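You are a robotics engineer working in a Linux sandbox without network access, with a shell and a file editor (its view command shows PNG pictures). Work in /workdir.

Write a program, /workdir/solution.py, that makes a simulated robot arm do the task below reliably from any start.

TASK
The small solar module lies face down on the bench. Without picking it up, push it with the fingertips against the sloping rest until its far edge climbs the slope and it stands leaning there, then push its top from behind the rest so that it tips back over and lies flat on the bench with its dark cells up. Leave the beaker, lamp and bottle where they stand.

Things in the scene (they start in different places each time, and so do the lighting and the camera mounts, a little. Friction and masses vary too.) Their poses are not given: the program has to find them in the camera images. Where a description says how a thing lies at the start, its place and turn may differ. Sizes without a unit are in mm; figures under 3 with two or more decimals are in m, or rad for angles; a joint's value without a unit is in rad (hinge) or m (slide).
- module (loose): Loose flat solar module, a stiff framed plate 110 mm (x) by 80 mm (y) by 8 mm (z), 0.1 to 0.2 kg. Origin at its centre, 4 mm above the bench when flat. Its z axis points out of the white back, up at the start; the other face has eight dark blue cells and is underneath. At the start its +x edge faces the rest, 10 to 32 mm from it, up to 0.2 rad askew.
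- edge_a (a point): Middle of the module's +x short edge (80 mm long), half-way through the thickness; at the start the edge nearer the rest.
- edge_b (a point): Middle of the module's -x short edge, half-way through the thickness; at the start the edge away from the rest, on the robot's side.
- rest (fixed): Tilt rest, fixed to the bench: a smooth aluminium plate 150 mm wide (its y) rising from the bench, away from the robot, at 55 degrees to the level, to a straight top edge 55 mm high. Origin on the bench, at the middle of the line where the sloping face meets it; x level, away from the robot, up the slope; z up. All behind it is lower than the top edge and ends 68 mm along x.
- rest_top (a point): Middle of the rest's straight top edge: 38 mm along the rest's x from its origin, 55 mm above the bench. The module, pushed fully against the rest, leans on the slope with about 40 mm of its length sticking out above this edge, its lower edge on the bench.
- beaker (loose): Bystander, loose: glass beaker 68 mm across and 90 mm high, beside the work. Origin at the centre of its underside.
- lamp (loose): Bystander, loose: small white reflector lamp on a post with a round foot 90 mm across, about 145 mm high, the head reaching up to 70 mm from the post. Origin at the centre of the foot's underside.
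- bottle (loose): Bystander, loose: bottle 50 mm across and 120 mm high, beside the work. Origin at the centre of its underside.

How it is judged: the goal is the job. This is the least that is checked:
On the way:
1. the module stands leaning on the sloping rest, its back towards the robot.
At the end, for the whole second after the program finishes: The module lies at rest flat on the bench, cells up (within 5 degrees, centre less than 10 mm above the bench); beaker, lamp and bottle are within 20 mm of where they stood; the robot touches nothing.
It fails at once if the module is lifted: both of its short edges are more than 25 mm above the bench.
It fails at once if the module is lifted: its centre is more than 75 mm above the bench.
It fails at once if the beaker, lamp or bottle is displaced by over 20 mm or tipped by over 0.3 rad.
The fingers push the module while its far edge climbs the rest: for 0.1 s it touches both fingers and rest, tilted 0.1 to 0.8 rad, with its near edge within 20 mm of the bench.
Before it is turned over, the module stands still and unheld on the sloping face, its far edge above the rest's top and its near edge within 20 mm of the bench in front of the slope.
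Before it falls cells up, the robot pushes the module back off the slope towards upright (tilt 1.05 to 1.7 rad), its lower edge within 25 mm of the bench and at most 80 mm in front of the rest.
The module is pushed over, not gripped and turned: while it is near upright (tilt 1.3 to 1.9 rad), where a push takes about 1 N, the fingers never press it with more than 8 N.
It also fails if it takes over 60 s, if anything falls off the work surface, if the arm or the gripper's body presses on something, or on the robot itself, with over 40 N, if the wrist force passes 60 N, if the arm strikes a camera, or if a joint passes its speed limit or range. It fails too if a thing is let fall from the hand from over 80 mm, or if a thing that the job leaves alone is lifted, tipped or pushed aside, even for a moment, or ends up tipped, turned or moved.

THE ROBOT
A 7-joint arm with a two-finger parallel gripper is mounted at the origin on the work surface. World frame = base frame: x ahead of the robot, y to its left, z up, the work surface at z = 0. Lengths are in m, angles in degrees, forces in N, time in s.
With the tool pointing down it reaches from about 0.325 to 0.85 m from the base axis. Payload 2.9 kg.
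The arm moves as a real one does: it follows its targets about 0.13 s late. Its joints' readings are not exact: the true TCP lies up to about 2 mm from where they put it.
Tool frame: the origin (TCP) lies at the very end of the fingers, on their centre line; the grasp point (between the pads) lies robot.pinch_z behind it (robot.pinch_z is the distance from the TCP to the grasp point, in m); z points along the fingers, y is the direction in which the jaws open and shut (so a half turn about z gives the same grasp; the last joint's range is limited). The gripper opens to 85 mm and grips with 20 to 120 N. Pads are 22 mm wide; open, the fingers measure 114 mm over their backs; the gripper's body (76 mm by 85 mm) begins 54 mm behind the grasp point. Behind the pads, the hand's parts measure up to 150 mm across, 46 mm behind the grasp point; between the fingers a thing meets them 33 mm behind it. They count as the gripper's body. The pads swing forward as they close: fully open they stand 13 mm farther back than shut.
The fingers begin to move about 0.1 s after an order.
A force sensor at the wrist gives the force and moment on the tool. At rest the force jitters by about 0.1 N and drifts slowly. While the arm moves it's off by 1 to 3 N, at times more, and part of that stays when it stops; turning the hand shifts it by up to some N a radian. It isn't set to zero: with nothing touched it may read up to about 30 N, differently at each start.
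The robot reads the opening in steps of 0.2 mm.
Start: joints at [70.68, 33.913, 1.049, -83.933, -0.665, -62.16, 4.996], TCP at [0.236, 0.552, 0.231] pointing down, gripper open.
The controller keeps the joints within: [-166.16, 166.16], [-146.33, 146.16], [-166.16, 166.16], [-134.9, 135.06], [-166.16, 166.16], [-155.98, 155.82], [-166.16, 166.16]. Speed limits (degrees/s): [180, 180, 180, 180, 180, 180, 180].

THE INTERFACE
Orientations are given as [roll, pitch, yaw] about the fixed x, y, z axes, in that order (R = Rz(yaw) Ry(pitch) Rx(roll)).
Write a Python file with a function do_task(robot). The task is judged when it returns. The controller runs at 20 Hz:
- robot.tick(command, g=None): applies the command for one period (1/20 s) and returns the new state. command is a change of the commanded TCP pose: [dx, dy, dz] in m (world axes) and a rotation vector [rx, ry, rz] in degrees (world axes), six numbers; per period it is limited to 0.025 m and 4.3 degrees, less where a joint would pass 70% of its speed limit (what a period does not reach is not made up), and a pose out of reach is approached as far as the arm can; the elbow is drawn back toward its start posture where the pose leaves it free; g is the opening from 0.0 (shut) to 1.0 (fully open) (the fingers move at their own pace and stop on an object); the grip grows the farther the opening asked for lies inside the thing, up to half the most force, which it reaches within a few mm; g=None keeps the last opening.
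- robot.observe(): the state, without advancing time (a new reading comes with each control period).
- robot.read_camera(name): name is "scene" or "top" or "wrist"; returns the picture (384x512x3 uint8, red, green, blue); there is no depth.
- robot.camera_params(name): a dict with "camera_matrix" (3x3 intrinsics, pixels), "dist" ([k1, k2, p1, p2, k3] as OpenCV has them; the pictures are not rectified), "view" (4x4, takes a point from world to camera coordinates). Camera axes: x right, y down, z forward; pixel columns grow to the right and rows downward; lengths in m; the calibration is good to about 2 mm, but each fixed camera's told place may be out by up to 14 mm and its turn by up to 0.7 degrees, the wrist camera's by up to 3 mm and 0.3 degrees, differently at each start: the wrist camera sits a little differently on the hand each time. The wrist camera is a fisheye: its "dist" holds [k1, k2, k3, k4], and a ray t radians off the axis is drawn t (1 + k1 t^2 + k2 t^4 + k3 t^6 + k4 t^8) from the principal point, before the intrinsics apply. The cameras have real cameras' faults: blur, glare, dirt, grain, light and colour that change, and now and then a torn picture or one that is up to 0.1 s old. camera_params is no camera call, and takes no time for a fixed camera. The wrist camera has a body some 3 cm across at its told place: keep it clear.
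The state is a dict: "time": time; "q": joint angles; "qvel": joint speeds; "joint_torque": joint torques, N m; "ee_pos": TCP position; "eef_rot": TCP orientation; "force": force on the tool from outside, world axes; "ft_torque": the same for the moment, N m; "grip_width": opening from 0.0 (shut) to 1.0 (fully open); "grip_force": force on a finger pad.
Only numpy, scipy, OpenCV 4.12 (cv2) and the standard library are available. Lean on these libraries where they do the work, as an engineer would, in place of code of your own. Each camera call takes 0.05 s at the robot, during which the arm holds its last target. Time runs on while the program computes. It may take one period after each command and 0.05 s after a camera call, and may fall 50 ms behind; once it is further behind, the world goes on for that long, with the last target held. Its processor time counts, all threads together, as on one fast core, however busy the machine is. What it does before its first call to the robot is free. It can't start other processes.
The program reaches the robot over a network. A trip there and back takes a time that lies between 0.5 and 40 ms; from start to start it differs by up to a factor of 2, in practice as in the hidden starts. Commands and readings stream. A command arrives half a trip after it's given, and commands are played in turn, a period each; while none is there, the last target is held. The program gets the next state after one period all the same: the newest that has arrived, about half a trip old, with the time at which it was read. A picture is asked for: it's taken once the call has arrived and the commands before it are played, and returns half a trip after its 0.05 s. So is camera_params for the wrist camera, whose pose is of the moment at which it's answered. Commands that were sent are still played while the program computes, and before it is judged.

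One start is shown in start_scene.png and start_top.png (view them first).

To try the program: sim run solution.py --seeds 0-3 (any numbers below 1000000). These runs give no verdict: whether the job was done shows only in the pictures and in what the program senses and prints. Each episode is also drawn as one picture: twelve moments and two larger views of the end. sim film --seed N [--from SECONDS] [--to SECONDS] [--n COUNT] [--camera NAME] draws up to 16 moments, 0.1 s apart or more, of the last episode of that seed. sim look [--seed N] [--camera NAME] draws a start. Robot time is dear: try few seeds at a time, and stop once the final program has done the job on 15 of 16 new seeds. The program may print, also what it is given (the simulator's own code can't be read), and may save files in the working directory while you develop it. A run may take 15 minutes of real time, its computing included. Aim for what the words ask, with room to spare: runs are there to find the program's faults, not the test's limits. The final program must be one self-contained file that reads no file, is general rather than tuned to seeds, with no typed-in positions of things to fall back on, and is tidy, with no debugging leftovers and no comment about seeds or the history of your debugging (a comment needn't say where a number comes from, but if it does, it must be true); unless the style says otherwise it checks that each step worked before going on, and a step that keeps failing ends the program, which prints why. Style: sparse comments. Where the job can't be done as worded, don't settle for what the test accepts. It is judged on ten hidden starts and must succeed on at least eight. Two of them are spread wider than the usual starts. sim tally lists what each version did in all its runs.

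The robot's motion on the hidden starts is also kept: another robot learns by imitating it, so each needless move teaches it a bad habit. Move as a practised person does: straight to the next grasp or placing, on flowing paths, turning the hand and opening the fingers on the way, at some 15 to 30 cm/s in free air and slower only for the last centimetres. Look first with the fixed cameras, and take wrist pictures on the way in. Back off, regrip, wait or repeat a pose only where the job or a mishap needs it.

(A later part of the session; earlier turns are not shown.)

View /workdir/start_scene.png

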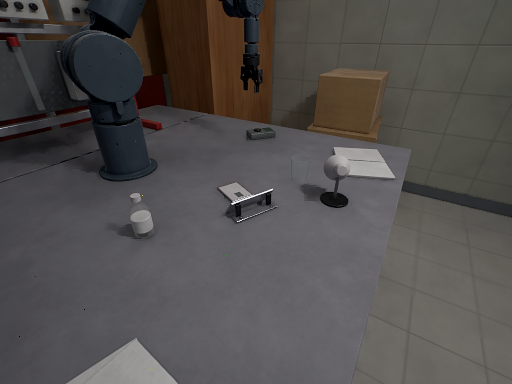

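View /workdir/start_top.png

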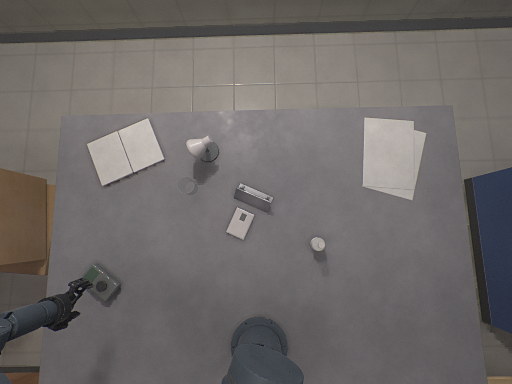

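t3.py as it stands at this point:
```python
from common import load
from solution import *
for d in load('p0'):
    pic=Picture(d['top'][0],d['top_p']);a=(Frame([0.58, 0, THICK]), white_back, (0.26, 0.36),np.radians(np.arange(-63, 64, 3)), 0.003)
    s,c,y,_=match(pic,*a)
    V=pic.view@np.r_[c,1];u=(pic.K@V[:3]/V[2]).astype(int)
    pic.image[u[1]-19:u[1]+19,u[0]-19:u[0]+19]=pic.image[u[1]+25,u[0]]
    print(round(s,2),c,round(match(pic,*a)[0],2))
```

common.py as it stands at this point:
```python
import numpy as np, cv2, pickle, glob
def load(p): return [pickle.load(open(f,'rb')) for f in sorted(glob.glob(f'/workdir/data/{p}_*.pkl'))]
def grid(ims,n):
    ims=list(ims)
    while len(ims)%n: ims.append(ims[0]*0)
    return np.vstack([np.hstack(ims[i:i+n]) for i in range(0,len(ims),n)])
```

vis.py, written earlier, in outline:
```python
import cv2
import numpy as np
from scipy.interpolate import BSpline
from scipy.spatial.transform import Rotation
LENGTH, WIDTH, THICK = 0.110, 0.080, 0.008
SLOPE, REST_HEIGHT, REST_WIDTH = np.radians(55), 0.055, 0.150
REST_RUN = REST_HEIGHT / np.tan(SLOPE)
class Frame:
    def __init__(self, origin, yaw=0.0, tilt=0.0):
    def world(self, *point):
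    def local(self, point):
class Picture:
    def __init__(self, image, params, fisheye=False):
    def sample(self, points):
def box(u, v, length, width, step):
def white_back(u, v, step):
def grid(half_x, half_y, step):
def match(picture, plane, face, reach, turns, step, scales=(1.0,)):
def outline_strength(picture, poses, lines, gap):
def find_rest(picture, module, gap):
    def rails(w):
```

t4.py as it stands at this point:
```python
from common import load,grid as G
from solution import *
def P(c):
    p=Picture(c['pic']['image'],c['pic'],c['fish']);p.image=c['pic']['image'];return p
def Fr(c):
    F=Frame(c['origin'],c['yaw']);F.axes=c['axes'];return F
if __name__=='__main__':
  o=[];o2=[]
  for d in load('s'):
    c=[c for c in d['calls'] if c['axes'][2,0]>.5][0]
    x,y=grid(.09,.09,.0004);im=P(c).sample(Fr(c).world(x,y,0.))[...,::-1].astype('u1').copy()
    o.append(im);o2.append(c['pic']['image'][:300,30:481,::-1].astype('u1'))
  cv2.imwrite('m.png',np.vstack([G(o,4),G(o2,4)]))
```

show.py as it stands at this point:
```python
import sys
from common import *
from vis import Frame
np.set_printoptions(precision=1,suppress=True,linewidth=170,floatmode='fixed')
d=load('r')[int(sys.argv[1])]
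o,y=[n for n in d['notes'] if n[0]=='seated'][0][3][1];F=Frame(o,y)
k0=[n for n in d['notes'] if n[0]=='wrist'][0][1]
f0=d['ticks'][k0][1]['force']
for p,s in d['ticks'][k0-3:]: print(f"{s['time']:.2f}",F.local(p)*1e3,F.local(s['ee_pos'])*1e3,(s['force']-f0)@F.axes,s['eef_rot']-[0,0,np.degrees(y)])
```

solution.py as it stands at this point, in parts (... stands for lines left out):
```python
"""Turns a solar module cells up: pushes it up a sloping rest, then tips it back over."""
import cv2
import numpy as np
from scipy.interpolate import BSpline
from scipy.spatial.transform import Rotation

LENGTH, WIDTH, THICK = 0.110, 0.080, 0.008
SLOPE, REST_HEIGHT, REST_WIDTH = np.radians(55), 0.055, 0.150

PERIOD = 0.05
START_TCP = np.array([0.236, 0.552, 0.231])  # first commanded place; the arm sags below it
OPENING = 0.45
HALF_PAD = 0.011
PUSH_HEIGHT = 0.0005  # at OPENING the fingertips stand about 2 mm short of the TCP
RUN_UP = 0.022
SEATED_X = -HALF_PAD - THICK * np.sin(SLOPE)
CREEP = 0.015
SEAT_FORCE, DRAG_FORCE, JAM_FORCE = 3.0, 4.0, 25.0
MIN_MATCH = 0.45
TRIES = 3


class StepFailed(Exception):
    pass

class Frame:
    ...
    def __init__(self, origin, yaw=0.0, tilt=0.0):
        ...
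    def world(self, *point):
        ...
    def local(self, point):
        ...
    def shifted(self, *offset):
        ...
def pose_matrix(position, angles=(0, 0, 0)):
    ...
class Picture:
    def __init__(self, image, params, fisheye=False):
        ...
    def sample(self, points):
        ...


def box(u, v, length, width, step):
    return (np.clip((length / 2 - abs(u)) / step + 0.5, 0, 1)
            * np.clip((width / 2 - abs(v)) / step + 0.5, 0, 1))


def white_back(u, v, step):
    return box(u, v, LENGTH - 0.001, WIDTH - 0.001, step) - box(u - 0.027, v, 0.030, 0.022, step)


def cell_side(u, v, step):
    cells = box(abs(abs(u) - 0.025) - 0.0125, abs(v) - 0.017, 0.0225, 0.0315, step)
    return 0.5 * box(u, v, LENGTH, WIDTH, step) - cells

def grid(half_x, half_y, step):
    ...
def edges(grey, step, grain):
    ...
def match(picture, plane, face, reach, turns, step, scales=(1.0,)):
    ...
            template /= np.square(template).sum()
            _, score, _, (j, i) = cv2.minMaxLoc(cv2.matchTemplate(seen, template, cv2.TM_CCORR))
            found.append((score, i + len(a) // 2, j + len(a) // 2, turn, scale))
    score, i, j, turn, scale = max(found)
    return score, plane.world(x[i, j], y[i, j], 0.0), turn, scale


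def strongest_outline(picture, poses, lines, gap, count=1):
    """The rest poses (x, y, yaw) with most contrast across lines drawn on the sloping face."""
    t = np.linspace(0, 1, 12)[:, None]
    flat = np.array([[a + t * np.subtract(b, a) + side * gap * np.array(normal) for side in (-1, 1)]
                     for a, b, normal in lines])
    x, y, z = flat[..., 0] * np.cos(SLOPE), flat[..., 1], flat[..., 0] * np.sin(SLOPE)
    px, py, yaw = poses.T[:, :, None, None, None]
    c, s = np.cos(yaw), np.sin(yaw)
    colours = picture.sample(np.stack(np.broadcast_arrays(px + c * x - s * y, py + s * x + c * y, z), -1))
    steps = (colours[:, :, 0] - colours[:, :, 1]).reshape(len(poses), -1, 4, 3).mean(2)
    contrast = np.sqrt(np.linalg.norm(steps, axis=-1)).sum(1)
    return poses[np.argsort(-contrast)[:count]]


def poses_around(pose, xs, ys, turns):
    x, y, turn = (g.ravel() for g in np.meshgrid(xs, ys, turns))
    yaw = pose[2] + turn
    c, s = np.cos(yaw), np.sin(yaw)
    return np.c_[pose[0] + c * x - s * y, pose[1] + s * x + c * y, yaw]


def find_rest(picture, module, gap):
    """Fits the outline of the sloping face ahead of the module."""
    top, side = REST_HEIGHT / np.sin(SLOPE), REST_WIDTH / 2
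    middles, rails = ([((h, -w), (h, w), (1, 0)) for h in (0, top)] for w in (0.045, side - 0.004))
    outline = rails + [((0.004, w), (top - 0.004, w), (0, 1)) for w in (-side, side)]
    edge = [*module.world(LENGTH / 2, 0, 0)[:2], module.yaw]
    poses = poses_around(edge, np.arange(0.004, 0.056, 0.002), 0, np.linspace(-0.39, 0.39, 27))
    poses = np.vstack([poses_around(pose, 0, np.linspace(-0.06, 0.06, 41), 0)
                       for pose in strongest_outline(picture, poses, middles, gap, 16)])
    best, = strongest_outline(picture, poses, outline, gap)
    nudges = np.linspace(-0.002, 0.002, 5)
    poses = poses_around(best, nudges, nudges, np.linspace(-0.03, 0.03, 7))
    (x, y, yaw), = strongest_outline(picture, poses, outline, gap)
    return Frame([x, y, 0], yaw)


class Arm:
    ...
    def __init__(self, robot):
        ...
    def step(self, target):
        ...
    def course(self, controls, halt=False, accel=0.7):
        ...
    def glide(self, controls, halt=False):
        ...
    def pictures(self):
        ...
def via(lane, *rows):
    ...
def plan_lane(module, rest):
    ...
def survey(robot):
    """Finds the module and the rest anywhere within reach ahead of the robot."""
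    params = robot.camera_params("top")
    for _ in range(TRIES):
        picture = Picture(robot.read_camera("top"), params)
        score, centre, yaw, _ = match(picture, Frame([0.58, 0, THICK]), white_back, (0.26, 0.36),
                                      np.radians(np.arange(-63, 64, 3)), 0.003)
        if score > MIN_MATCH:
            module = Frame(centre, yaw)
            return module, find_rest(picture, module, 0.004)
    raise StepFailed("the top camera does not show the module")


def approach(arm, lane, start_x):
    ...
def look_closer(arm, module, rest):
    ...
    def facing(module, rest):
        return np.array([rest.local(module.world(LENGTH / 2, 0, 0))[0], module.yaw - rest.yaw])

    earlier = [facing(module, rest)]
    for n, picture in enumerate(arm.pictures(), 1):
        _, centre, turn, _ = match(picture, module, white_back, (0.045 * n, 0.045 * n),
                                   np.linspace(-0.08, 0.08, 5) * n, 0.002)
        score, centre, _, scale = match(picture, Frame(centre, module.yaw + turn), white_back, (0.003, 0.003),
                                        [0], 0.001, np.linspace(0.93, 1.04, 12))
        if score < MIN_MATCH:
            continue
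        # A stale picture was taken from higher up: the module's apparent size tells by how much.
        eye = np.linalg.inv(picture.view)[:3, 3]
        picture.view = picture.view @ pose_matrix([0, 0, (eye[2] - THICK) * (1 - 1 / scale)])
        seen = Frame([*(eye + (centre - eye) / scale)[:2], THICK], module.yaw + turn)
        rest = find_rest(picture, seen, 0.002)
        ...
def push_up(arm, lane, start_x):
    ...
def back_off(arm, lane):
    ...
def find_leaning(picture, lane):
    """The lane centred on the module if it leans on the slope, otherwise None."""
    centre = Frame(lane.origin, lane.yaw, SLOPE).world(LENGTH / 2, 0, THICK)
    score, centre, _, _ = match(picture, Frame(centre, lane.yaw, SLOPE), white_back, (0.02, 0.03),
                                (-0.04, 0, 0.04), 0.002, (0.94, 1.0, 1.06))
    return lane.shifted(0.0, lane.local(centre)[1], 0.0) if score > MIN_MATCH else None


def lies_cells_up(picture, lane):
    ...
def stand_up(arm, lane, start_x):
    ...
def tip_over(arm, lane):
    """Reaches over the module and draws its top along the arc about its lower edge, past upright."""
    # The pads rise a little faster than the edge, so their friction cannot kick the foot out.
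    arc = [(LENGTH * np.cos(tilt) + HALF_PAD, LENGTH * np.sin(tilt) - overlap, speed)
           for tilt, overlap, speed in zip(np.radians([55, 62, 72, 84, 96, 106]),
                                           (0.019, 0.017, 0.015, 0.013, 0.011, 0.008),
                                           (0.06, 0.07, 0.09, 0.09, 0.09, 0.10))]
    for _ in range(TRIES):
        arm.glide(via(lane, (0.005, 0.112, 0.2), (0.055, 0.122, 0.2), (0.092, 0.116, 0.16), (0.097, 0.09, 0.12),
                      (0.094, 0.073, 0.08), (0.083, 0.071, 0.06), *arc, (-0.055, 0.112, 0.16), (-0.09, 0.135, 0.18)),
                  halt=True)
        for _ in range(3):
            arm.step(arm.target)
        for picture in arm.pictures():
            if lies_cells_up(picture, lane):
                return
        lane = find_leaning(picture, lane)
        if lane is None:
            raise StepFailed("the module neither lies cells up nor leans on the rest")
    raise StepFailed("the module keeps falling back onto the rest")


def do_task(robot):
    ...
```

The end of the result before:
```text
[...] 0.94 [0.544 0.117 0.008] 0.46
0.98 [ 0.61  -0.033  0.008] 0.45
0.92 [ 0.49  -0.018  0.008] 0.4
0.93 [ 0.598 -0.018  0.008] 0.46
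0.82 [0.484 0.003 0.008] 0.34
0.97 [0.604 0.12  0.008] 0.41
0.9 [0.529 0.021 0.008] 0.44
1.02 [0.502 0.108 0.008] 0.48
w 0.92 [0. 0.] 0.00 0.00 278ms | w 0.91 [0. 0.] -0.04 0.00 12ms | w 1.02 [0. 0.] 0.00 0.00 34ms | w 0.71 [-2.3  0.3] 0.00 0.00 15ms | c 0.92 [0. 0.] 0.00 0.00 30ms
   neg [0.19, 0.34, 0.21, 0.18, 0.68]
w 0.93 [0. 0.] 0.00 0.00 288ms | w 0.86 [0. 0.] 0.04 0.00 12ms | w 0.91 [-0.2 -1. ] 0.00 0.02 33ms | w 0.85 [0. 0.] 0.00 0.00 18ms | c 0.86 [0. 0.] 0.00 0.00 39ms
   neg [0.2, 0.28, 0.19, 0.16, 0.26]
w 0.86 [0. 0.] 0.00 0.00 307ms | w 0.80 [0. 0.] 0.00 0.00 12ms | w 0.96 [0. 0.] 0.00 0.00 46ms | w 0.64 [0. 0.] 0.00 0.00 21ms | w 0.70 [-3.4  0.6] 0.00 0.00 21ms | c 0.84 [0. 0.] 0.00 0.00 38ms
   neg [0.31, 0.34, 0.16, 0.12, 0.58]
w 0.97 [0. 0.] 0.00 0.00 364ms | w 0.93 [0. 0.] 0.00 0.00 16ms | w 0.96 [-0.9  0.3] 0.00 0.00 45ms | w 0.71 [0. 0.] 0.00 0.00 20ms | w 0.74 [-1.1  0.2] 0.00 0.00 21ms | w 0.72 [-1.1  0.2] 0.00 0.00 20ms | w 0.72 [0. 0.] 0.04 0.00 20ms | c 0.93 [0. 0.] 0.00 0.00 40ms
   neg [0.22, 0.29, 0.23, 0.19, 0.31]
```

```bash
cd /workdir; python3 - <<'E'
s=open('solution.py').read()
s=s.replace("MIN_MATCH = 0.45","MATCH_TO_LOCATE, MATCH_TO_CONFIRM = 0.62, 0.48")
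s=s.replace("if score > MIN_MATCH:\n            module","if score > MATCH_TO_LOCATE:\n            module").replace("if score < MIN_MATCH","if score < MATCH_TO_LOCATE").replace("MIN_MATCH","MATCH_TO_CONFIRM")
s=s.replace("np.arange(-63, 64, 3)","np.arange(-64, 65, 4)")
s=s.replace("(0.003, 0.003),\n                                        [0], 0.001, np.linspace(0.93, 1.04, 12))","(0.004, 0.004),\n                                        [0], 0.0013, np.linspace(0.925, 1.025, 9))")
open('solution.py','w').write(s)
E
python3 t3.py | sort | sed -n '1,3p'; cat > show.py <<'E'
import sys
from common import *
from vis import Frame
np.set_printoptions(precision=1,suppress=True,linewidth=170,floatmode='fixed')
d=load('s')[int(sys.argv[1])]
o,y,k0,k1=d['lane'];F=Frame(o,y)
f0=d['ticks'][k0+5][1]['force']
for p,s in d['ticks'][k0+int(sys.argv[2]):k0+int(sys.argv[3])]: print(f"{s['time']:.2f}",F.local(p)*1e3,F.local(s['ee_pos'])*1e3,(s['force']-f0)@F.axes)
E
python3 show.py -1 12 140
```

```text
0.82 [0.484 0.003 0.008] 0.34
0.86 [0.541 0.123 0.008] 0.39
0.9 [0.484 0.117 0.008] 0.34
9.25 [-175.7    0.0   19.0] [-171.7    1.7   42.7] [-0.6 -0.0  0.2]
9.30 [-175.3   -0.0   14.1] [-171.5    1.7   36.3] [-0.6 -0.5  0.6]
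9.35 [-174.6    0.0    9.7] [-171.2    2.0   30.0] [-0.5 -0.1  0.4]
9.40 [-173.5    0.0    6.0] [-171.3    1.9   23.5] [-0.4 -0.1  0.4]
9.45 [-171.5   -0.0    3.1] [-171.9    1.4   17.3] [-0.6 -0.5  0.2]
9.50 [-168.8   -0.0    1.4] [-172.7    0.6   11.8] [ 0.5 -0.3  0.4]
9.55 [-165.8   -0.0    0.8] [-174.3   -1.0    7.0] [-0.4 -0.2 -0.1]
9.60 [-162.8    0.0    0.6] [-175.9   -2.8    3.4] [-2.0 -0.9 -0.3]
9.65 [-159.8    0.0    0.5] [-173.7   -3.3    1.4] [-1.9 -0.9 -0.7]
9.70 [-156.8   -0.0    0.5] [-168.2   -2.2    0.7] [-0.8 -0.6 -0.1]
9.75 [-153.8    0.0    0.5] [-161.9   -0.7    0.7] [0.1 0.1 0.4]
9.80 [-150.8   -0.0    0.5] [-156.4    0.7    0.9] [0.4 0.2 0.3]
9.85 [-147.8   -0.0    0.5] [-153.6    1.2    1.1] [-0.1 -0.1  0.4]
9.90 [-144.8   -0.0    0.5] [-151.5    1.1    1.2] [-0.6 -0.3  0.5]
9.95 [-141.8   -0.0    0.5] [-148.9    1.2    1.1] [-0.4 -0.3  0.4]
10.00 [-138.8    0.0    0.5] [-146.1    1.2    1.0] [-0.5 -0.2 -0.2]
10.05 [-135.7    0.0    0.6] [-143.2    1.3    0.8] [-0.4  0.2 -0.3]
10.10 [-132.7   -0.0    0.6] [-140.5    1.3    0.6] [-0.2  0.2  0.0]
10.15 [-129.6   -0.0    0.6] [-137.6    1.3    0.5] [-0.5 -0.2 -0.1]
10.20 [-126.6    0.0    0.7] [-134.7    1.4    0.4] [-0.6 -0.2  0.2]
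10.25 [-123.4   -0.0    0.8] [-131.8    1.4    0.4] [-0.4 -0.4 -0.1]
10.30 [-120.3   -0.0    0.9] [-128.8    1.4    0.4] [-0.6 -0.5  0.3]
10.35 [-117.1   -0.0    1.0] [-125.7    1.4    0.5] [-0.7 -0.2 -0.0]
10.40 [-113.8   -0.0    1.1] [-122.6    1.3    0.6] [-0.6  0.1 -0.2]
10.45 [-110.4    0.0    1.2] [-119.3    1.2    0.7] [-0.8 -0.2 -0.0]
10.50 [-106.8    0.0    1.3] [-116.1    1.2    0.8] [-0.9 -0.2  0.6]
10.55 [-103.1   -0.0    1.3] [-112.7    1.0    1.0] [-0.6  0.1  0.2]
10.60 [-99.3   0.0   1.4] [-109.2    0.8    1.1] [-0.5 -0.2  0.0]
10.65 [-95.3  -0.0   1.4] [-105.6    0.6    1.3] [-1.0 -0.2 -0.5]
10.70 [-91.1  -0.0   1.4] [-101.7    0.3    1.4] [-0.3 -0.1  0.0]
10.75 [-86.7   0.0   1.4] [-97.7  -0.1   1.5] [-0.3  0.2 -0.3]
10.80 [-82.2  -0.0   1.4] [-93.6  -0.5   1.7] [-0.8  0.1  0.2]
10.85 [-77.5   0.0   1.4] [-89.2  -1.0   1.8] [-0.2  0.3 -0.2]
10.90 [-72.7   0.0   1.3] [-84.6  -1.7   1.9] [-0.7 -0.4 -0.1]
10.95 [-68.0  -0.0   1.3] [-79.9  -2.3   2.0] [-0.5  0.2 -0.2]
11.00 [-63.2  -0.0   1.2] [-75.1  -3.1   2.1] [ 0.1 -0.1 -0.1]
11.05 [-58.5   0.0   1.1] [-70.2  -3.9   2.3] [-0.5 -0.3  0.5]
11.10 [-53.9   0.0   1.0] [-65.4  -4.1   2.2] [-0.2 -0.4  0.2]
11.15 [-49.5  -0.0   0.9] [-60.8  -3.3   1.8] [-0.1 -0.4 -0.0]
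11.20 [-45.4   0.0   0.8] [-56.4  -2.3   1.5] [-0.4  0.6  0.1]
11.25 [-41.6   0.0   0.7] [-52.1  -1.7   1.2] [-0.7  0.4 -0.0]
11.30 [-38.0  -0.0   0.6] [-47.9  -1.4   1.0] [-0.4 -0.3 -0.4]
11.35 [-34.9   0.0   0.6] [-44.0  -1.2   0.9] [-0.4  0.2  0.2]
11.40 [-32.0   0.0   0.6] [-40.3  -1.1   0.8] [-0.2  0.1 -0.4]
11.45 [-29.5   0.0   0.5] [-37.0  -1.0   0.7] [-0.7  0.1  0.0]
11.50 [-27.4   0.0   0.5] [-34.0  -0.8   0.6] [-0.4  0.0 -0.1]
11.55 [-25.5  -0.0   0.5] [-31.4  -0.7   0.6] [-0.3 -0.1  0.2]
11.60 [-24.0  -0.0   0.5] [-29.0  -0.7   0.6] [-0.3 -0.3 -0.1]
11.65 [-22.7   0.0   0.5] [-27.0  -0.6   0.6] [-0.1 -0.2 -0.0]
11.70 [-21.6   0.0   0.5] [-25.3  -0.5   0.7] [-0.3 -0.2  0.2]
11.75 [-20.8   0.0   0.5] [-23.8  -0.5   0.7] [-0.3 -0.2 -0.2]
11.80 [-20.1   0.0   0.5] [-22.6  -0.4   0.7] [-0.5 -0.0 -0.1]
11.85 [-19.3   0.0   0.5] [-21.6  -0.4   0.7] [-0.3 -0.1 -0.2]
11.90 [-18.6  -0.0   0.5] [-20.8  -0.3   0.8] [-0.3 -0.1  0.0]
11.95 [-17.8   0.0   0.5] [-20.1  -0.3   0.8] [-0.2  0.1 -0.2]
12.00 [-17.1  -0.0   0.5] [-19.3  -0.3   0.8] [-0.3  0.1 -0.0]
12.05 [-16.3   0.0   0.5] [-18.5  -0.3   0.8] [-0.5 -0.2 -0.1]
12.10 [-15.6  -0.0   0.5] [-18.0  -0.3   0.8] [-1.9 -0.1  0.5]
12.15 [-14.8   0.0   0.5] [-17.8  -0.3   0.7] [-3.1  0.1  1.6]
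12.20 [-14.1   0.0   0.5] [-17.4  -0.4   0.6] [-3.8 -0.1  1.8]
12.25 [-16.2   0.0   1.5] [-16.4  -0.4   0.6] [-3.2  0.2  1.9]
12.30 [-19.2   0.0   4.5] [-16.4  -0.5   0.5] [-5.0  1.0  3.9]
12.35 [-21.5  -0.0   9.8] [-16.4  -0.4   0.6] [-4.5 -0.3  1.8]
12.40 [-22.8   0.0  16.2] [-16.4  -0.4   0.6] [-2.9 -0.2  1.3]
12.45 [-23.1  -0.0  23.4] [-17.5  -0.8   2.0] [ 1.0 -0.0 -1.7]
12.50 [-22.6  -0.0  31.3] [-20.7  -1.6   6.5] [-0.6 -0.5 -1.2]
12.55 [-21.5  -0.0  39.7] [-22.8  -1.5  13.7] [-0.9 -1.1 -0.6]
12.60 [-19.8   0.0  48.4] [-23.0  -0.3  22.8] [-1.1 -0.1 -0.4]
12.65 [-17.7  -0.0  57.3] [-22.2   0.6  32.9] [0.6 0.5 0.6]
12.70 [-15.1  -0.0  66.2] [-23.1  -0.3  42.3] [-0.7  0.5  0.3]
12.75 [-12.4  -0.0  75.0] [-23.5  -1.3  50.8] [-0.9 -1.1 -0.4]
12.86 [-7.8  0.9 83.6] [-17.8   0.9  69.5] [-0.3  0.4  1.0]
12.91 [-2.3  1.8 91.9] [-15.0   1.5  75.2] [0.3 0.4 0.4]
12.96 [ 4.1  2.5 99.5] [-13.2   1.6  79.9] [-0.4 -0.2 -0.9]
13.01 [ 11.6   3.2 106.0] [-10.2   2.1  86.4] [-1.5  0.7 -0.6]
13.06 [ 20.1   3.6 111.2] [-4.4  1.7 94.2] [-1.0 -0.2  0.4]
13.11 [ 29.3   3.9 115.0] [  3.1   1.2 101.7] [-1.0 -1.0  0.4]
13.16 [ 38.8   4.0 117.3] [ 11.5   2.0 108.2] [-0.5 -0.2  0.1]
13.21 [ 48.5   4.0 118.5] [ 20.5   3.3 114.5] [-1.8  0.5 -0.5]
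13.26 [ 58.0   4.0 119.0] [ 31.3   4.1 121.4] [-1.4 -0.7  0.5]
13.31 [ 67.3   4.0 118.7] [ 42.4   4.5 126.2] [-0.4 -0.4  2.1]
13.36 [ 76.2   4.0 117.4] [ 51.9   4.4 127.6] [-0.1 -0.2  1.6]
13.41 [ 84.1   4.0 114.4] [ 60.9   4.3 127.4] [-0.3 -0.5  0.8]
13.46 [ 90.2   4.0 109.4] [ 69.7   4.2 126.3] [0.4 0.1 1.0]
13.51 [ 93.8   4.0 103.0] [ 78.1   4.1 123.7] [0.5 0.4 0.6]
13.56 [95.4  4.0 96.5] [ 85.1   3.9 119.5] [ 0.2 -0.5 -0.1]
13.61 [95.9  4.0 90.4] [ 89.9   3.7 113.8] [ 0.8 -0.3  0.0]
13.66 [95.7  4.0 84.8] [ 91.1   3.3 106.6] [ 0.8 -0.1  0.9]
13.71 [94.9  4.0 79.8] [89.6  2.8 98.5] [-1.0 -0.4 -0.1]
13.76 [93.0  4.0 75.8] [89.7  2.9 90.7] [-1.8 -1.0 -0.4]
13.81 [90.2  4.0 73.1] [92.6  3.9 85.0] [-0.4 -0.6 -0.7]
13.86 [86.9  4.0 71.9] [95.0  4.7 81.3] [ 1.2 -0.2 -0.0]
13.91 [83.6  4.0 71.4] [93.8  4.6 77.9] [ 0.7  0.3 -0.0]
13.96 [80.5  4.0 71.2] [90.3  3.6 74.5] [-0.4  0.0  0.4]
14.01 [77.5  4.0 71.5] [86.0  2.4 71.1] [-0.5 -0.2  0.7]
14.06 [74.6  4.0 72.3] [81.2  1.3 67.2] [-1.5 -0.3 -0.2]
14.11 [71.8  4.0 73.6] [76.8  0.7 65.1] [-1.2 -0.3 -1.5]
14.16 [69.1  4.0 75.3] [73.8  1.0 65.8] [-0.3  0.0 -0.9]
14.21 [66.4  4.0 77.2] [71.8  1.6 68.4] [-0.2 -0.3 -0.5]
14.26 [63.5  4.0 79.1] [69.9  1.9 71.7] [-0.2 -0.2 -0.6]
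14.31 [60.5  4.0 81.0] [67.9  2.3 75.1] [ 0.4  0.1 -0.2]
14.36 [57.3  4.0 82.9] [65.7  2.8 78.3] [ 0.2 -0.2  0.2]
14.41 [53.9  4.0 84.8] [62.8  3.3 80.9] [ 0.4 -0.2  0.0]
14.46 [50.3  4.0 86.6] [59.6  3.5 83.0] [0.1 0.2 0.1]
14.51 [46.4  4.0 88.3] [56.1  3.7 84.8] [-0.2  0.2 -0.1]
14.56 [42.4  4.0 89.9] [52.4  3.7 86.5] [ 0.1 -0.4 -0.4]
14.61 [38.3  4.0 91.4] [48.5  3.8 88.0] [ 0.0 -0.3 -0.1]
14.66 [34.0  4.0 92.8] [44.5  3.8 89.6] [-0.1 -0.3 -0.1]
14.71 [29.7  4.0 94.0] [40.4  3.8 91.2] [-0.4  0.0 -0.0]
14.76 [25.3  4.0 95.0] [36.2  3.8 92.6] [-0.2  0.4  0.0]
14.81 [20.9  4.0 95.9] [32.0  3.9 94.0] [ 0.0 -0.3  0.3]
14.86 [16.5  4.0 96.6] [27.6  3.8 95.2] [-0.2 -0.6  0.2]
14.91 [12.0  4.0 97.2] [23.3  3.8 96.1] [-0.4 -0.3  0.1]
14.96 [ 7.5  4.0 97.6] [18.9  3.9 97.0] [-0.3  0.3  0.1]
15.01 [ 3.0  4.0 97.9] [14.4  3.8 97.6] [-0.5 -0.6 -0.1]
15.06 [-1.6  4.0 98.0] [ 9.9  3.8 98.0] [-0.4 -0.5  0.2]
15.11 [-6.2  4.0 98.2] [ 5.4  3.8 98.3] [-0.0  0.3  0.6]
15.16 [-11.0   4.0  98.5] [ 0.8  3.8 98.5] [0.0 0.1 0.8]
15.21 [-15.9   4.0  99.3] [-3.9  3.8 98.6] [-0.7  0.0  0.2]
15.26 [-21.0   4.0 100.4] [-8.7  3.7 98.7] [-0.6 -0.1 -0.2]
15.31 [-26.4   4.0 101.9] [-13.7   3.7  99.1] [-0.6 -0.2 -0.1]
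15.36 [-32.1   4.0 103.7] [-18.7   3.7  99.9] [-0.1  0.1  0.1]
15.41 [-38.0   4.0 106.0] [-24.0   3.6 101.2] [-0.1  0.3 -0.1]
15.46 [-44.3   4.0 108.7] [-29.5   3.7 102.9] [-0.2 -0.1 -0.2]
15.51 [-50.7   4.0 111.9] [-35.3   3.6 105.1] [ 0.3  0.1 -0.2]
15.56 [-57.4   4.0 115.4] [-41.3   3.6 107.7] [ 0.2 -0.2 -0.2]
15.61 [-64.3   4.0 119.2] [-47.5   3.7 110.7] [-0.1  0.2 -0.4]
15.66 [-71.4   4.0 123.4] [-54.0   3.7 114.1] [0.5 0.1 0.3]
```

```bash
cd /workdir; python3 - <<'E'
s=open('solution.py').read()
s=s.replace("(0.092, 0.116, 0.16), (0.097, 0.09, 0.12),\n                      (0.094, 0.073, 0.08), (0.083, 0.071, 0.06)","(0.095, 0.116, 0.17), (0.102, 0.09, 0.13),\n                      (0.099, 0.072, 0.08), (0.086, 0.070, 0.06)")
open('solution.py','w').write(s)
E
cat solution.py wrap.py > dev.py; sim run dev.py --seeds 5-12 | grep -v -e printed -e '  log'
```

```text
seed 5: ran (11.62 s, 0.22 s of it while the program computed)
  peaks (forces smoothed over 0.04 s; joint_speed as a share of its limit): {'wrist_N': 10.45, 'joint_speed': 0.22}
    Done: the module lies cells up.
    w 0.91 [-96. 117.] t0.14 s1.00 | rest [-27. -14.] skew -0.17 yaw 0.31 | w 0.84 [-2. -0.] t0.04 s1.00 | w 0.92 [0. 0.] t0.00 s0.99 | rest [-31. -12.] skew -0.19 yaw 0.37 | seat 0.2 Fx -6.9 Fz 7.9 z 0.1..2.3 | w 0.80 [2. 4.] t-0.04 s0.94 | c 0.77 [10.  4.] t-0.05 s1.00
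seed 6: ran (12.57 s, 0.18 s of it while the program computed)
  peaks (forces smoothed over 0.04 s; joint_speed as a share of its limit): {'wrist_N': 3.83, 'joint_speed': 0.23}
    Done: the module lies cells up.
    w 0.96 [-48.  27.] t0.00 s1.00 | rest [-14.   4.] skew -0.05 yaw 0.05 | w 0.98 [0. 4.] t0.00 s1.00 | w 0.96 [0. 0.] t0.00 s1.00 | rest [-3. -0.] skew 0.01 yaw -0.01 | w 0.93 [0. 4.] t0.00 s1.00 | w 0.89 [0. 0.] t0.00 s1.02 | rest [-3. -0.] skew 0.02 yaw -0.02 | seat none Fx -4.7 Fz 0.5 z -0.2..1.6 | w 0.42 [16.  2.] t0.04 s0.94 | w 0.49 [18.  2.] t0.04 s0.94 | c 0.86 [ 6. -4.] t0.05 s1.00
seed 7: ran (20.43 s, 0.12 s of it while the program computed)
  peaks (forces smoothed over 0.04 s; joint_speed as a share of its limit): {'wrist_N': 11.04, 'joint_speed': 0.21}
    Stopped: the module does not stay leaning on the rest.
    w 0.94 [-36. 117.] t-0.21 s1.00 | rest [-22.  24.] skew 0.14 yaw -0.35 | w 0.92 [-4.  6.] t-0.04 s1.00 | w 0.92 [ 0. -1.] t0.00 s0.99 | rest [-26.  20.] skew 0.10 yaw -0.35 | seat 2.5 Fx -4.3 Fz 1.6 z -0.5..1.6 | w 0.39 [-2. -4.] t0.00 s1.06 | w 0.42 [-6. -4.] t0.00 s1.00 | w 0.45 [-6. -4.] t0.00 s1.00 | seat 1.9 Fx -1.5 Fz 1.4 z -0.0..1.6 | w 0.33 [ 2. -4.] t0.00 s1.00 | w 0.38 [-0. -4.] t0.00 s1.06 | w 0.38 [ 2. -4.] t0.00 s1.06 | seat 2.0 Fx -1.3 Fz 1.4 z 0.0..1.6 | w 0.28 [-0. -4.] t0.00 s1.06 | w 0.37 [ 2. -4.] t0.00 s1.00 | w 0.37 [ 2. -4.] t0.00 s1.00
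seed 8: ran (12.11 s, 0.17 s of it while the program computed)
  peaks (forces smoothed over 0.04 s; joint_speed as a share of its limit): {'wrist_N': 10.85, 'joint_speed': 0.27}
    Done: the module lies cells up.
    w 1.01 [-96. -30.] t-0.35 s1.00 | rest [-24.  -6.] skew -0.05 yaw -0.30 | w 0.88 [-4.  8.] t0.00 s1.00 | w 0.94 [-1.  1.] t0.00 s1.00 | rest [-11.  -6.] skew -0.05 yaw -0.30 | w 0.88 [-4. 10.] t0.00 s1.00 | w 0.89 [-1. -1.] t0.00 s1.00 | rest [-11.  -8.] skew -0.04 yaw -0.31 | seat 4.4 Fx -4.2 Fz 1.4 z 0.0..1.9 | w 0.77 [-6.  2.] t0.00 s1.00 | c 0.89 [ 8. -4.] t0.00 s1.00
seed 9: ran (12.04 s, 0.11 s of it while the program computed)
  peaks (forces smoothed over 0.04 s; joint_speed as a share of its limit): {'wrist_N': 9.83, 'joint_speed': 0.21}
    Done: the module lies cells up.
    w 0.97 [ 30. -33.] t0.70 s1.00 | rest [-15.  27.] skew 0.18 yaw 0.52 | w 0.89 [-14.   2.] t0.00 s1.00 | w 0.88 [0. 0.] t0.00 s0.99 | rest [-17.  24.] skew 0.17 yaw 0.53 | seat 1.3 Fx -6.2 Fz 2.4 z -1.0..1.6 | w 0.86 [-2.  0.] t0.00 s0.94 | c 0.91 [10.  0.] t0.00 s1.00
seed 10: ran (11.81 s, 0.15 s of it while the program computed)
  peaks (forces smoothed over 0.04 s; joint_speed as a share of its limit): {'wrist_N': 11.84, 'joint_speed': 0.27}
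    Done: the module lies cells up.
    w 0.91 [-90. -18.] t-0.14 s1.00 | rest [-23.  -5.] skew 0.16 yaw -0.30 | w 0.90 [0. 0.] t0.00 s1.00 | w 0.97 [0. 0.] t0.00 s0.99 | rest [-22.  -6.] skew 0.16 yaw -0.30 | seat 3.1 Fx -8.1 Fz 2.3 z 0.4..1.6 | w 0.73 [-2. -2.] t0.00 s1.00 | c 0.84 [10. -0.] t0.00 s1.00
seed 11: ran (11.98 s, 0.11 s of it while the program computed)
  peaks (forces smoothed over 0.04 s; joint_speed as a share of its limit): {'wrist_N': 9.96, 'joint_speed': 0.26}
    Done: the module lies cells up.
    w 0.82 [-96.   3.] t-0.42 s1.00 | rest [-32.   8.] skew -0.14 yaw -0.28 | w 0.87 [12.  4.] t0.00 s1.00 | w 0.99 [-1.  0.] t0.00 s0.99 | rest [-29.   6.] skew -0.13 yaw -0.29 | seat 4.6 Fx -5.0 Fz 1.5 z 0.1..1.7 | w 0.77 [-10.   4.] t0.04 s1.00 | c 0.88 [ 6. -4.] t0.05 s1.00
seed 12: ran (12.1 s, 0.18 s of it while the program computed)
  peaks (forces smoothed over 0.04 s; joint_speed as a share of its limit): {'wrist_N': 10.99, 'joint_speed': 0.26}
    Done: the module lies cells up.
    w 0.91 [ 18. -18.] t-0.14 s1.00 | rest [-24. -15.] skew -0.15 yaw 0.01 | w 0.87 [  2. -10.] t0.00 s1.00 | w 0.88 [0. 1.] t0.00 s1.00 | rest [-22. -18.] skew -0.12 yaw -0.02 | seat 3.7 Fx -7.2 Fz 1.2 z -0.5..1.5 | w 0.78 [0. 4.] t0.04 s0.94 | c 0.89 [10. -2.] t0.00 s1.00
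seed 5 drawn, picture: /workdir/pics/film_31_5.png
seed 6 drawn, picture: /workdir/pics/film_31_6.png
seed 7 drawn, picture: /workdir/pics/film_31_7.png
seed 8 drawn, picture: /workdir/pics/film_31_8.png
seed 9 drawn, picture: /workdir/pics/film_31_9.png
seed 10 drawn, picture: /workdir/pics/film_31_10.png
seed 11 drawn, picture: /workdir/pics/film_31_11.png
seed 12 drawn, picture: /workdir/pics/film_31_12.png
8 run
```

```bash
cd /workdir; cat > t6.py <<'E'
from t4 import *
o=[];o2=[];o3=[]
for d in load('s')[-8:]:
    print(d['txt'][0])
    c=[c for c in d['calls'] if c['axes'][2,0]>.5][0]
    x,y=grid(.09,.09,.0008);im=P(c).sample(Fr(c).world(x,y,0.))[...,::-1].astype('u1').copy()
    f=lambda i:cv2.resize(cv2.normalize(i,None,0,255,cv2.NORM_MINMAX).astype('u1'),(450,450))
    o.append(f(im));o2.append(f(d['calls'][1]['pic']['image'][:200,160:360,::-1]))
cv2.imwrite('m.png',np.vstack([G(o,4),G(o2,4)]))
E
python3 t6.py
```

View /workdir/m.png

```text
w 0.91 [-96. 117.] t0.14 s1.00
w 1.01 [-96. -30.] t-0.35 s1.00
w 0.96 [-48.  27.] t0.00 s1.00
w 0.94 [-36. 117.] t-0.21 s1.00
w 0.97 [ 30. -33.] t0.70 s1.00
w 0.91 [-90. -18.] t-0.14 s1.00
w 0.82 [-96.   3.] t-0.42 s1.00
w 0.91 [ 18. -18.] t-0.14 s1.00
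```

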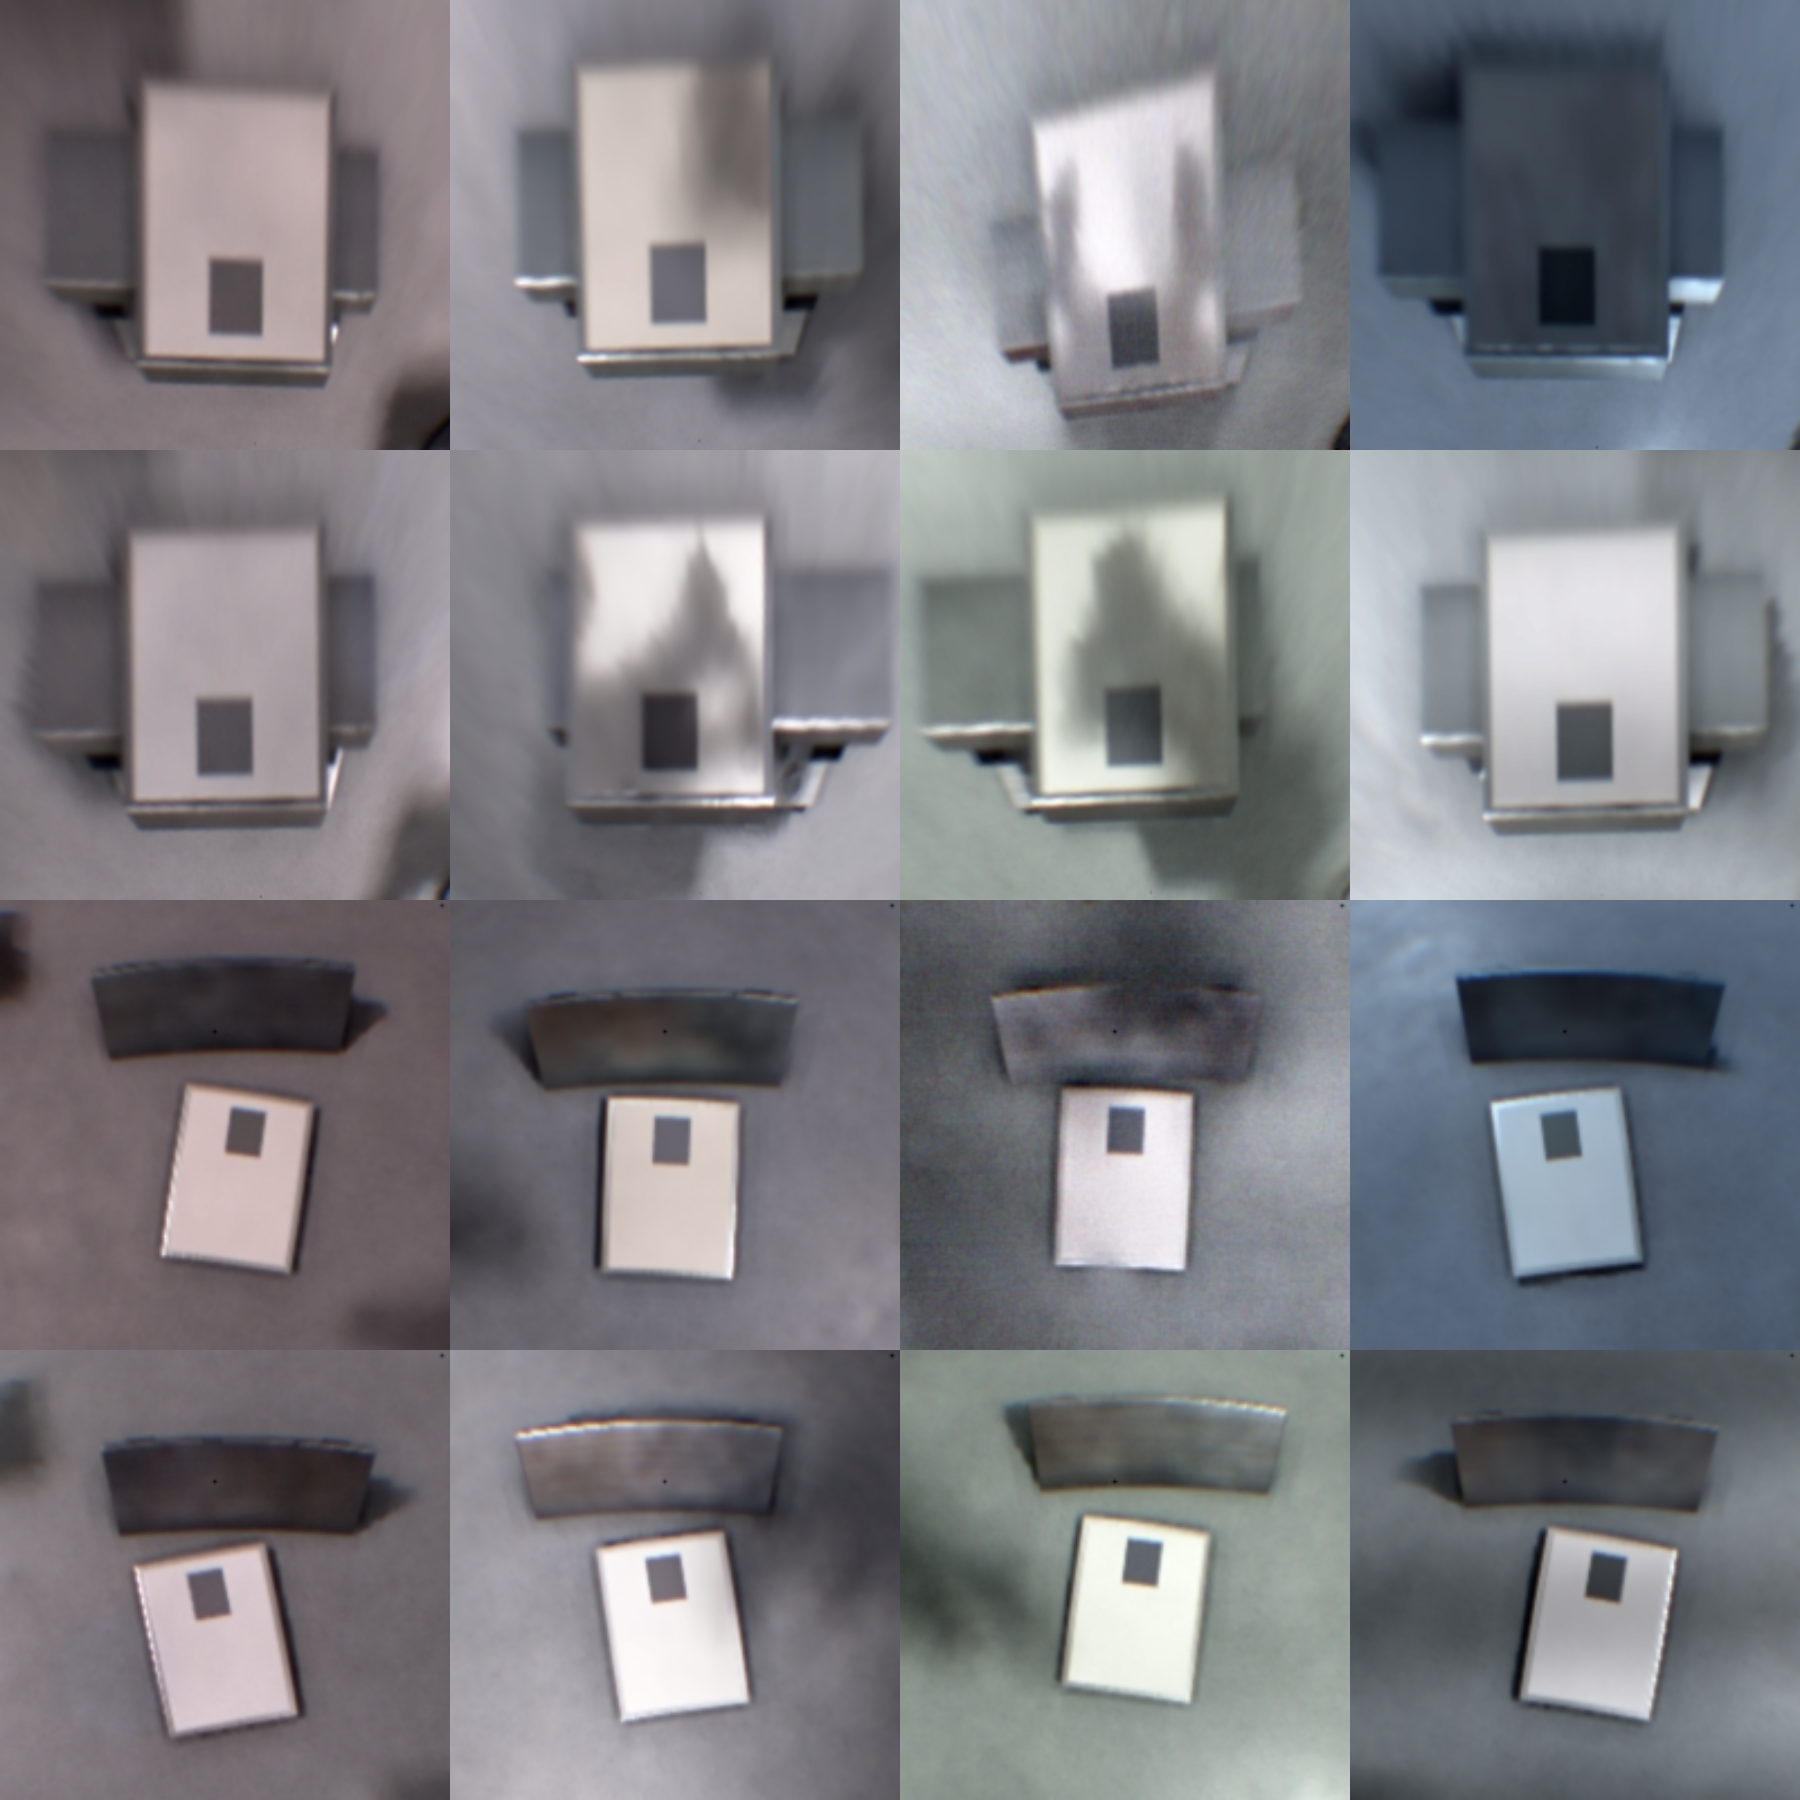

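```bash
cd /workdir; python3 - <<'E'
s=open('solution.py').read()
s=s.replace('''def white_back(u, v, step):
    return box(u, v, LENGTH - 0.001, WIDTH - 0.001, step) - box(u - 0.027, v, 0.030, 0.022, step)
''','''def label(u, v, step):
    return -box(u - 0.027, v, 0.030, 0.022, step)


def white_back(u, v, step):
    return box(u, v, LENGTH - 0.001, WIDTH - 0.001, step) + label(u, v, step)
''')
s=s.replace('''SLOPE, REST_HEIGHT, REST_WIDTH = np.radians(55), 0.055, 0.150''','''SLOPE, REST_HEIGHT, REST_WIDTH, REST_DEPTH = np.radians(55), 0.055, 0.150, 0.068''')
a=s.index("def strongest_outline"); b=s.index("def poses_around")
s=s[:a]+'''def rest_outline(gap, with_base):
    """Pairs of points straddling the rest's edges: the crosswise edges, then the two flanks."""
    top, side = np.array([REST_HEIGHT / np.tan(SLOPE), 0, REST_HEIGHT]), np.array([0, REST_WIDTH / 2, 0])
    up, across, ahead = top / np.linalg.norm(top), np.array([0, 1, 0]), np.array([1, 0, 0])
    lines = [(0 * top, side, ahead), (top, side, up)]
    if with_base:
        lines.append((REST_DEPTH * ahead, side, ahead))
    lines += [(top / 2 + side, top / 2, across), (top / 2 - side, top / 2, across)]
    t = np.linspace(-0.92, 0.92, 16)[:, None]
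    return np.array([[middle + t * half + offset * normal for offset in (-gap, gap)]
                     for middle, half, normal in lines])


def strongest(picture, poses, outline, module, count=1):
    """The rest poses (x, y, yaw) with most contrast across the outline, away from the module's own edges."""
    x, y, z = np.moveaxis(outline, -1, 0)
    px, py, yaw = poses.T[:, :, None, None, None]
    c, s = np.cos(yaw), np.sin(yaw)
    points = np.stack(np.broadcast_arrays(px + c * x - s * y, py + s * x + c * y, z), -1)
    clear = (abs(module.local(points[:, :, 0])[..., :2]) > (LENGTH / 2 + 0.003, WIDTH / 2 + 0.003)).any(-1)
    colours = picture.sample(points)
    steps = (colours[:, :, 0] - colours[:, :, 1]) * clear[..., None]
    contrast = np.sqrt(np.linalg.norm(steps.reshape(len(poses), -1, 4, 3).mean(2), axis=-1)).sum(1)
    return poses[np.argsort(-contrast)[:count]]


'''+s[b:]
a=s.index("def find_rest"); b=s.index("class Arm")
s=s[:a]+'''def find_rest(picture, module, outline):
    edge = [*module.world(LENGTH / 2, 0, 0)[:2], module.yaw]
    poses = poses_around(edge, np.arange(0.006, 0.056, 0.002), 0, np.linspace(-0.39, 0.39, 27))
    poses = np.vstack([poses_around(pose, 0, np.linspace(-0.06, 0.06, 41), 0)
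                       for pose in strongest(picture, poses, outline[:-2], module, 16)])
    best, = strongest(picture, poses, outline, module)
    nudges = np.linspace(-0.002, 0.002, 5)
    poses = poses_around(best, nudges, nudges, np.linspace(-0.03, 0.03, 7))
    (x, y, yaw), = strongest(picture, poses, outline, module)
    return Frame([x, y, 0], yaw)


'''+s[b:]
s=s.replace("find_rest(picture, module, 0.004)","find_rest(picture, module, rest_outline(0.003, with_base=True))").replace("find_rest(picture, seen, 0.002)","find_rest(picture, seen, rest_outline(0.002, with_base=False))")
s=s.replace('''Frame(centre, lane.yaw, SLOPE), white_back, (0.02, 0.03),
                                (-0.04, 0, 0.04), 0.002, (0.94, 1.0, 1.06))''','''Frame(centre, lane.yaw, SLOPE), label, (0.02, 0.03),
                                (0,), 0.002, (0.94, 1.0, 1.06))''')
open('solution.py','w').write(s)
E
cat > t7.py <<'E'
from t4 import *
import solution as S,time,sys
np.set_printoptions(precision=0,suppress=True)
D=load('s');D=D[int(sys.argv[1]) if len(sys.argv)>1 else 0:]
for d in D:
    C=d['calls'];out=[]
    for c,ol in((C[0],rest_outline(.003,True)),(C[0],rest_outline(.004,True)),(C[2],rest_outline(.002,False)),(C[2],rest_outline(.0015,False))):
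        pic=P(c);_,ce,turn,sc=c['res']
        if c['fish']:
            eye = np.linalg.inv(pic.view)[:3, 3];pic.view = pic.view @ pose_matrix([0, 0, (eye[2] - THICK) * (1 - 1 / sc)]);ce=[*(eye + (ce - eye) / sc)[:2], THICK]
        m=Frame(ce,c['yaw']+turn);t=time.time();r=find_rest(pic,m,ol);t=time.time()-t
        out.append(f"{r.local(m.world(.055,0,0))[:2]*1e3} {r.yaw:.3f}")
    le=[c for c in C if c['axes'][2,0]>.5];ce=C[-1];w=C[1]
    a=(label,(.02,.03),(0,),.002,(.94,1,1.06))
    print(' | '.join(out),f'{t*1e3:.0f}ms lean',[round(match(P(c),Fr(c),*a)[0],2) for c in le[:2]],'neg',[round(match(P(p),Fr(le[0]),*a)[0],2) for p in(w,ce)])
E
python3 t7.py
```

```text
[-26.  -4.] -0.085 | [-26.  -5.] -0.085 | [-26.  -4.] -0.115 | [-26.  -4.] -0.105 13ms lean [0.94] neg [0.3, 0.43]
[-19.  -3.] -0.007 | [-18.  -4.] -0.007 | [-20.  -3.] 0.033 | [-20.  -3.] 0.033 13ms lean [0.97] neg [0.27, 0.4]
[-19. -14.] -0.204 | [-19. -13.] -0.204 | [-20. -12.] -0.184 | [-20. -12.] -0.184 13ms lean [0.87, 0.91] neg [0.31, 0.51]
[-29. -10.] -0.217 | [-29. -10.] -0.227 | [-30.  -9.] -0.197 | [-30.  -9.] -0.207 13ms lean [0.87, 0.87] neg [0.22, 0.44]
[-28. -13.] 0.330 | [-28. -14.] 0.320 | [-31. -11.] 0.380 | [-31. -12.] 0.360 13ms lean [0.95] neg [0.38, 0.45]
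[-14.  -7.] -0.309 | [-14.  -6.] -0.309 | [-11.  -7.] -0.299 | [-11.  -6.] -0.269 14ms lean [0.9] neg [0.35, 0.38]
[-13.   3.] 0.040 | [-13.   4.] 0.050 | [-10.   1.] 0.060 | [-11.   2.] 0.070 13ms lean [0.81, 0.71] neg [0.41, 0.44]
[-23.  21.] -0.369 | [-23.  21.] -0.369 | [-26.  20.] -0.349 | [-26.  20.] -0.349 13ms lean [0.9, 0.94] neg [0.29, 0.92]
[-19.  26.] 0.498 | [-17.  26.] 0.508 | [-17.  24.] 0.528 | [-16.  24.] 0.528 13ms lean [0.99] neg [0.33, 0.39]
[-22.  -6.] -0.310 | [-22.  -6.] -0.310 | [-22.  -6.] -0.300 | [-22.  -5.] -0.290 13ms lean [0.98] neg [0.3, 0.42]
[-32.   9.] -0.269 | [-32.   9.] -0.269 | [-27.   7.] -0.269 | [-27.   7.] -0.269 13ms lean [0.88] neg [0.31, 0.39]
[-24. -17.] -0.030 | [-25. -16.] -0.030 | [-22. -17.] 0.000 | [-23. -16.] 0.010 13ms lean [1.0] neg [0.25, 0.46]
```

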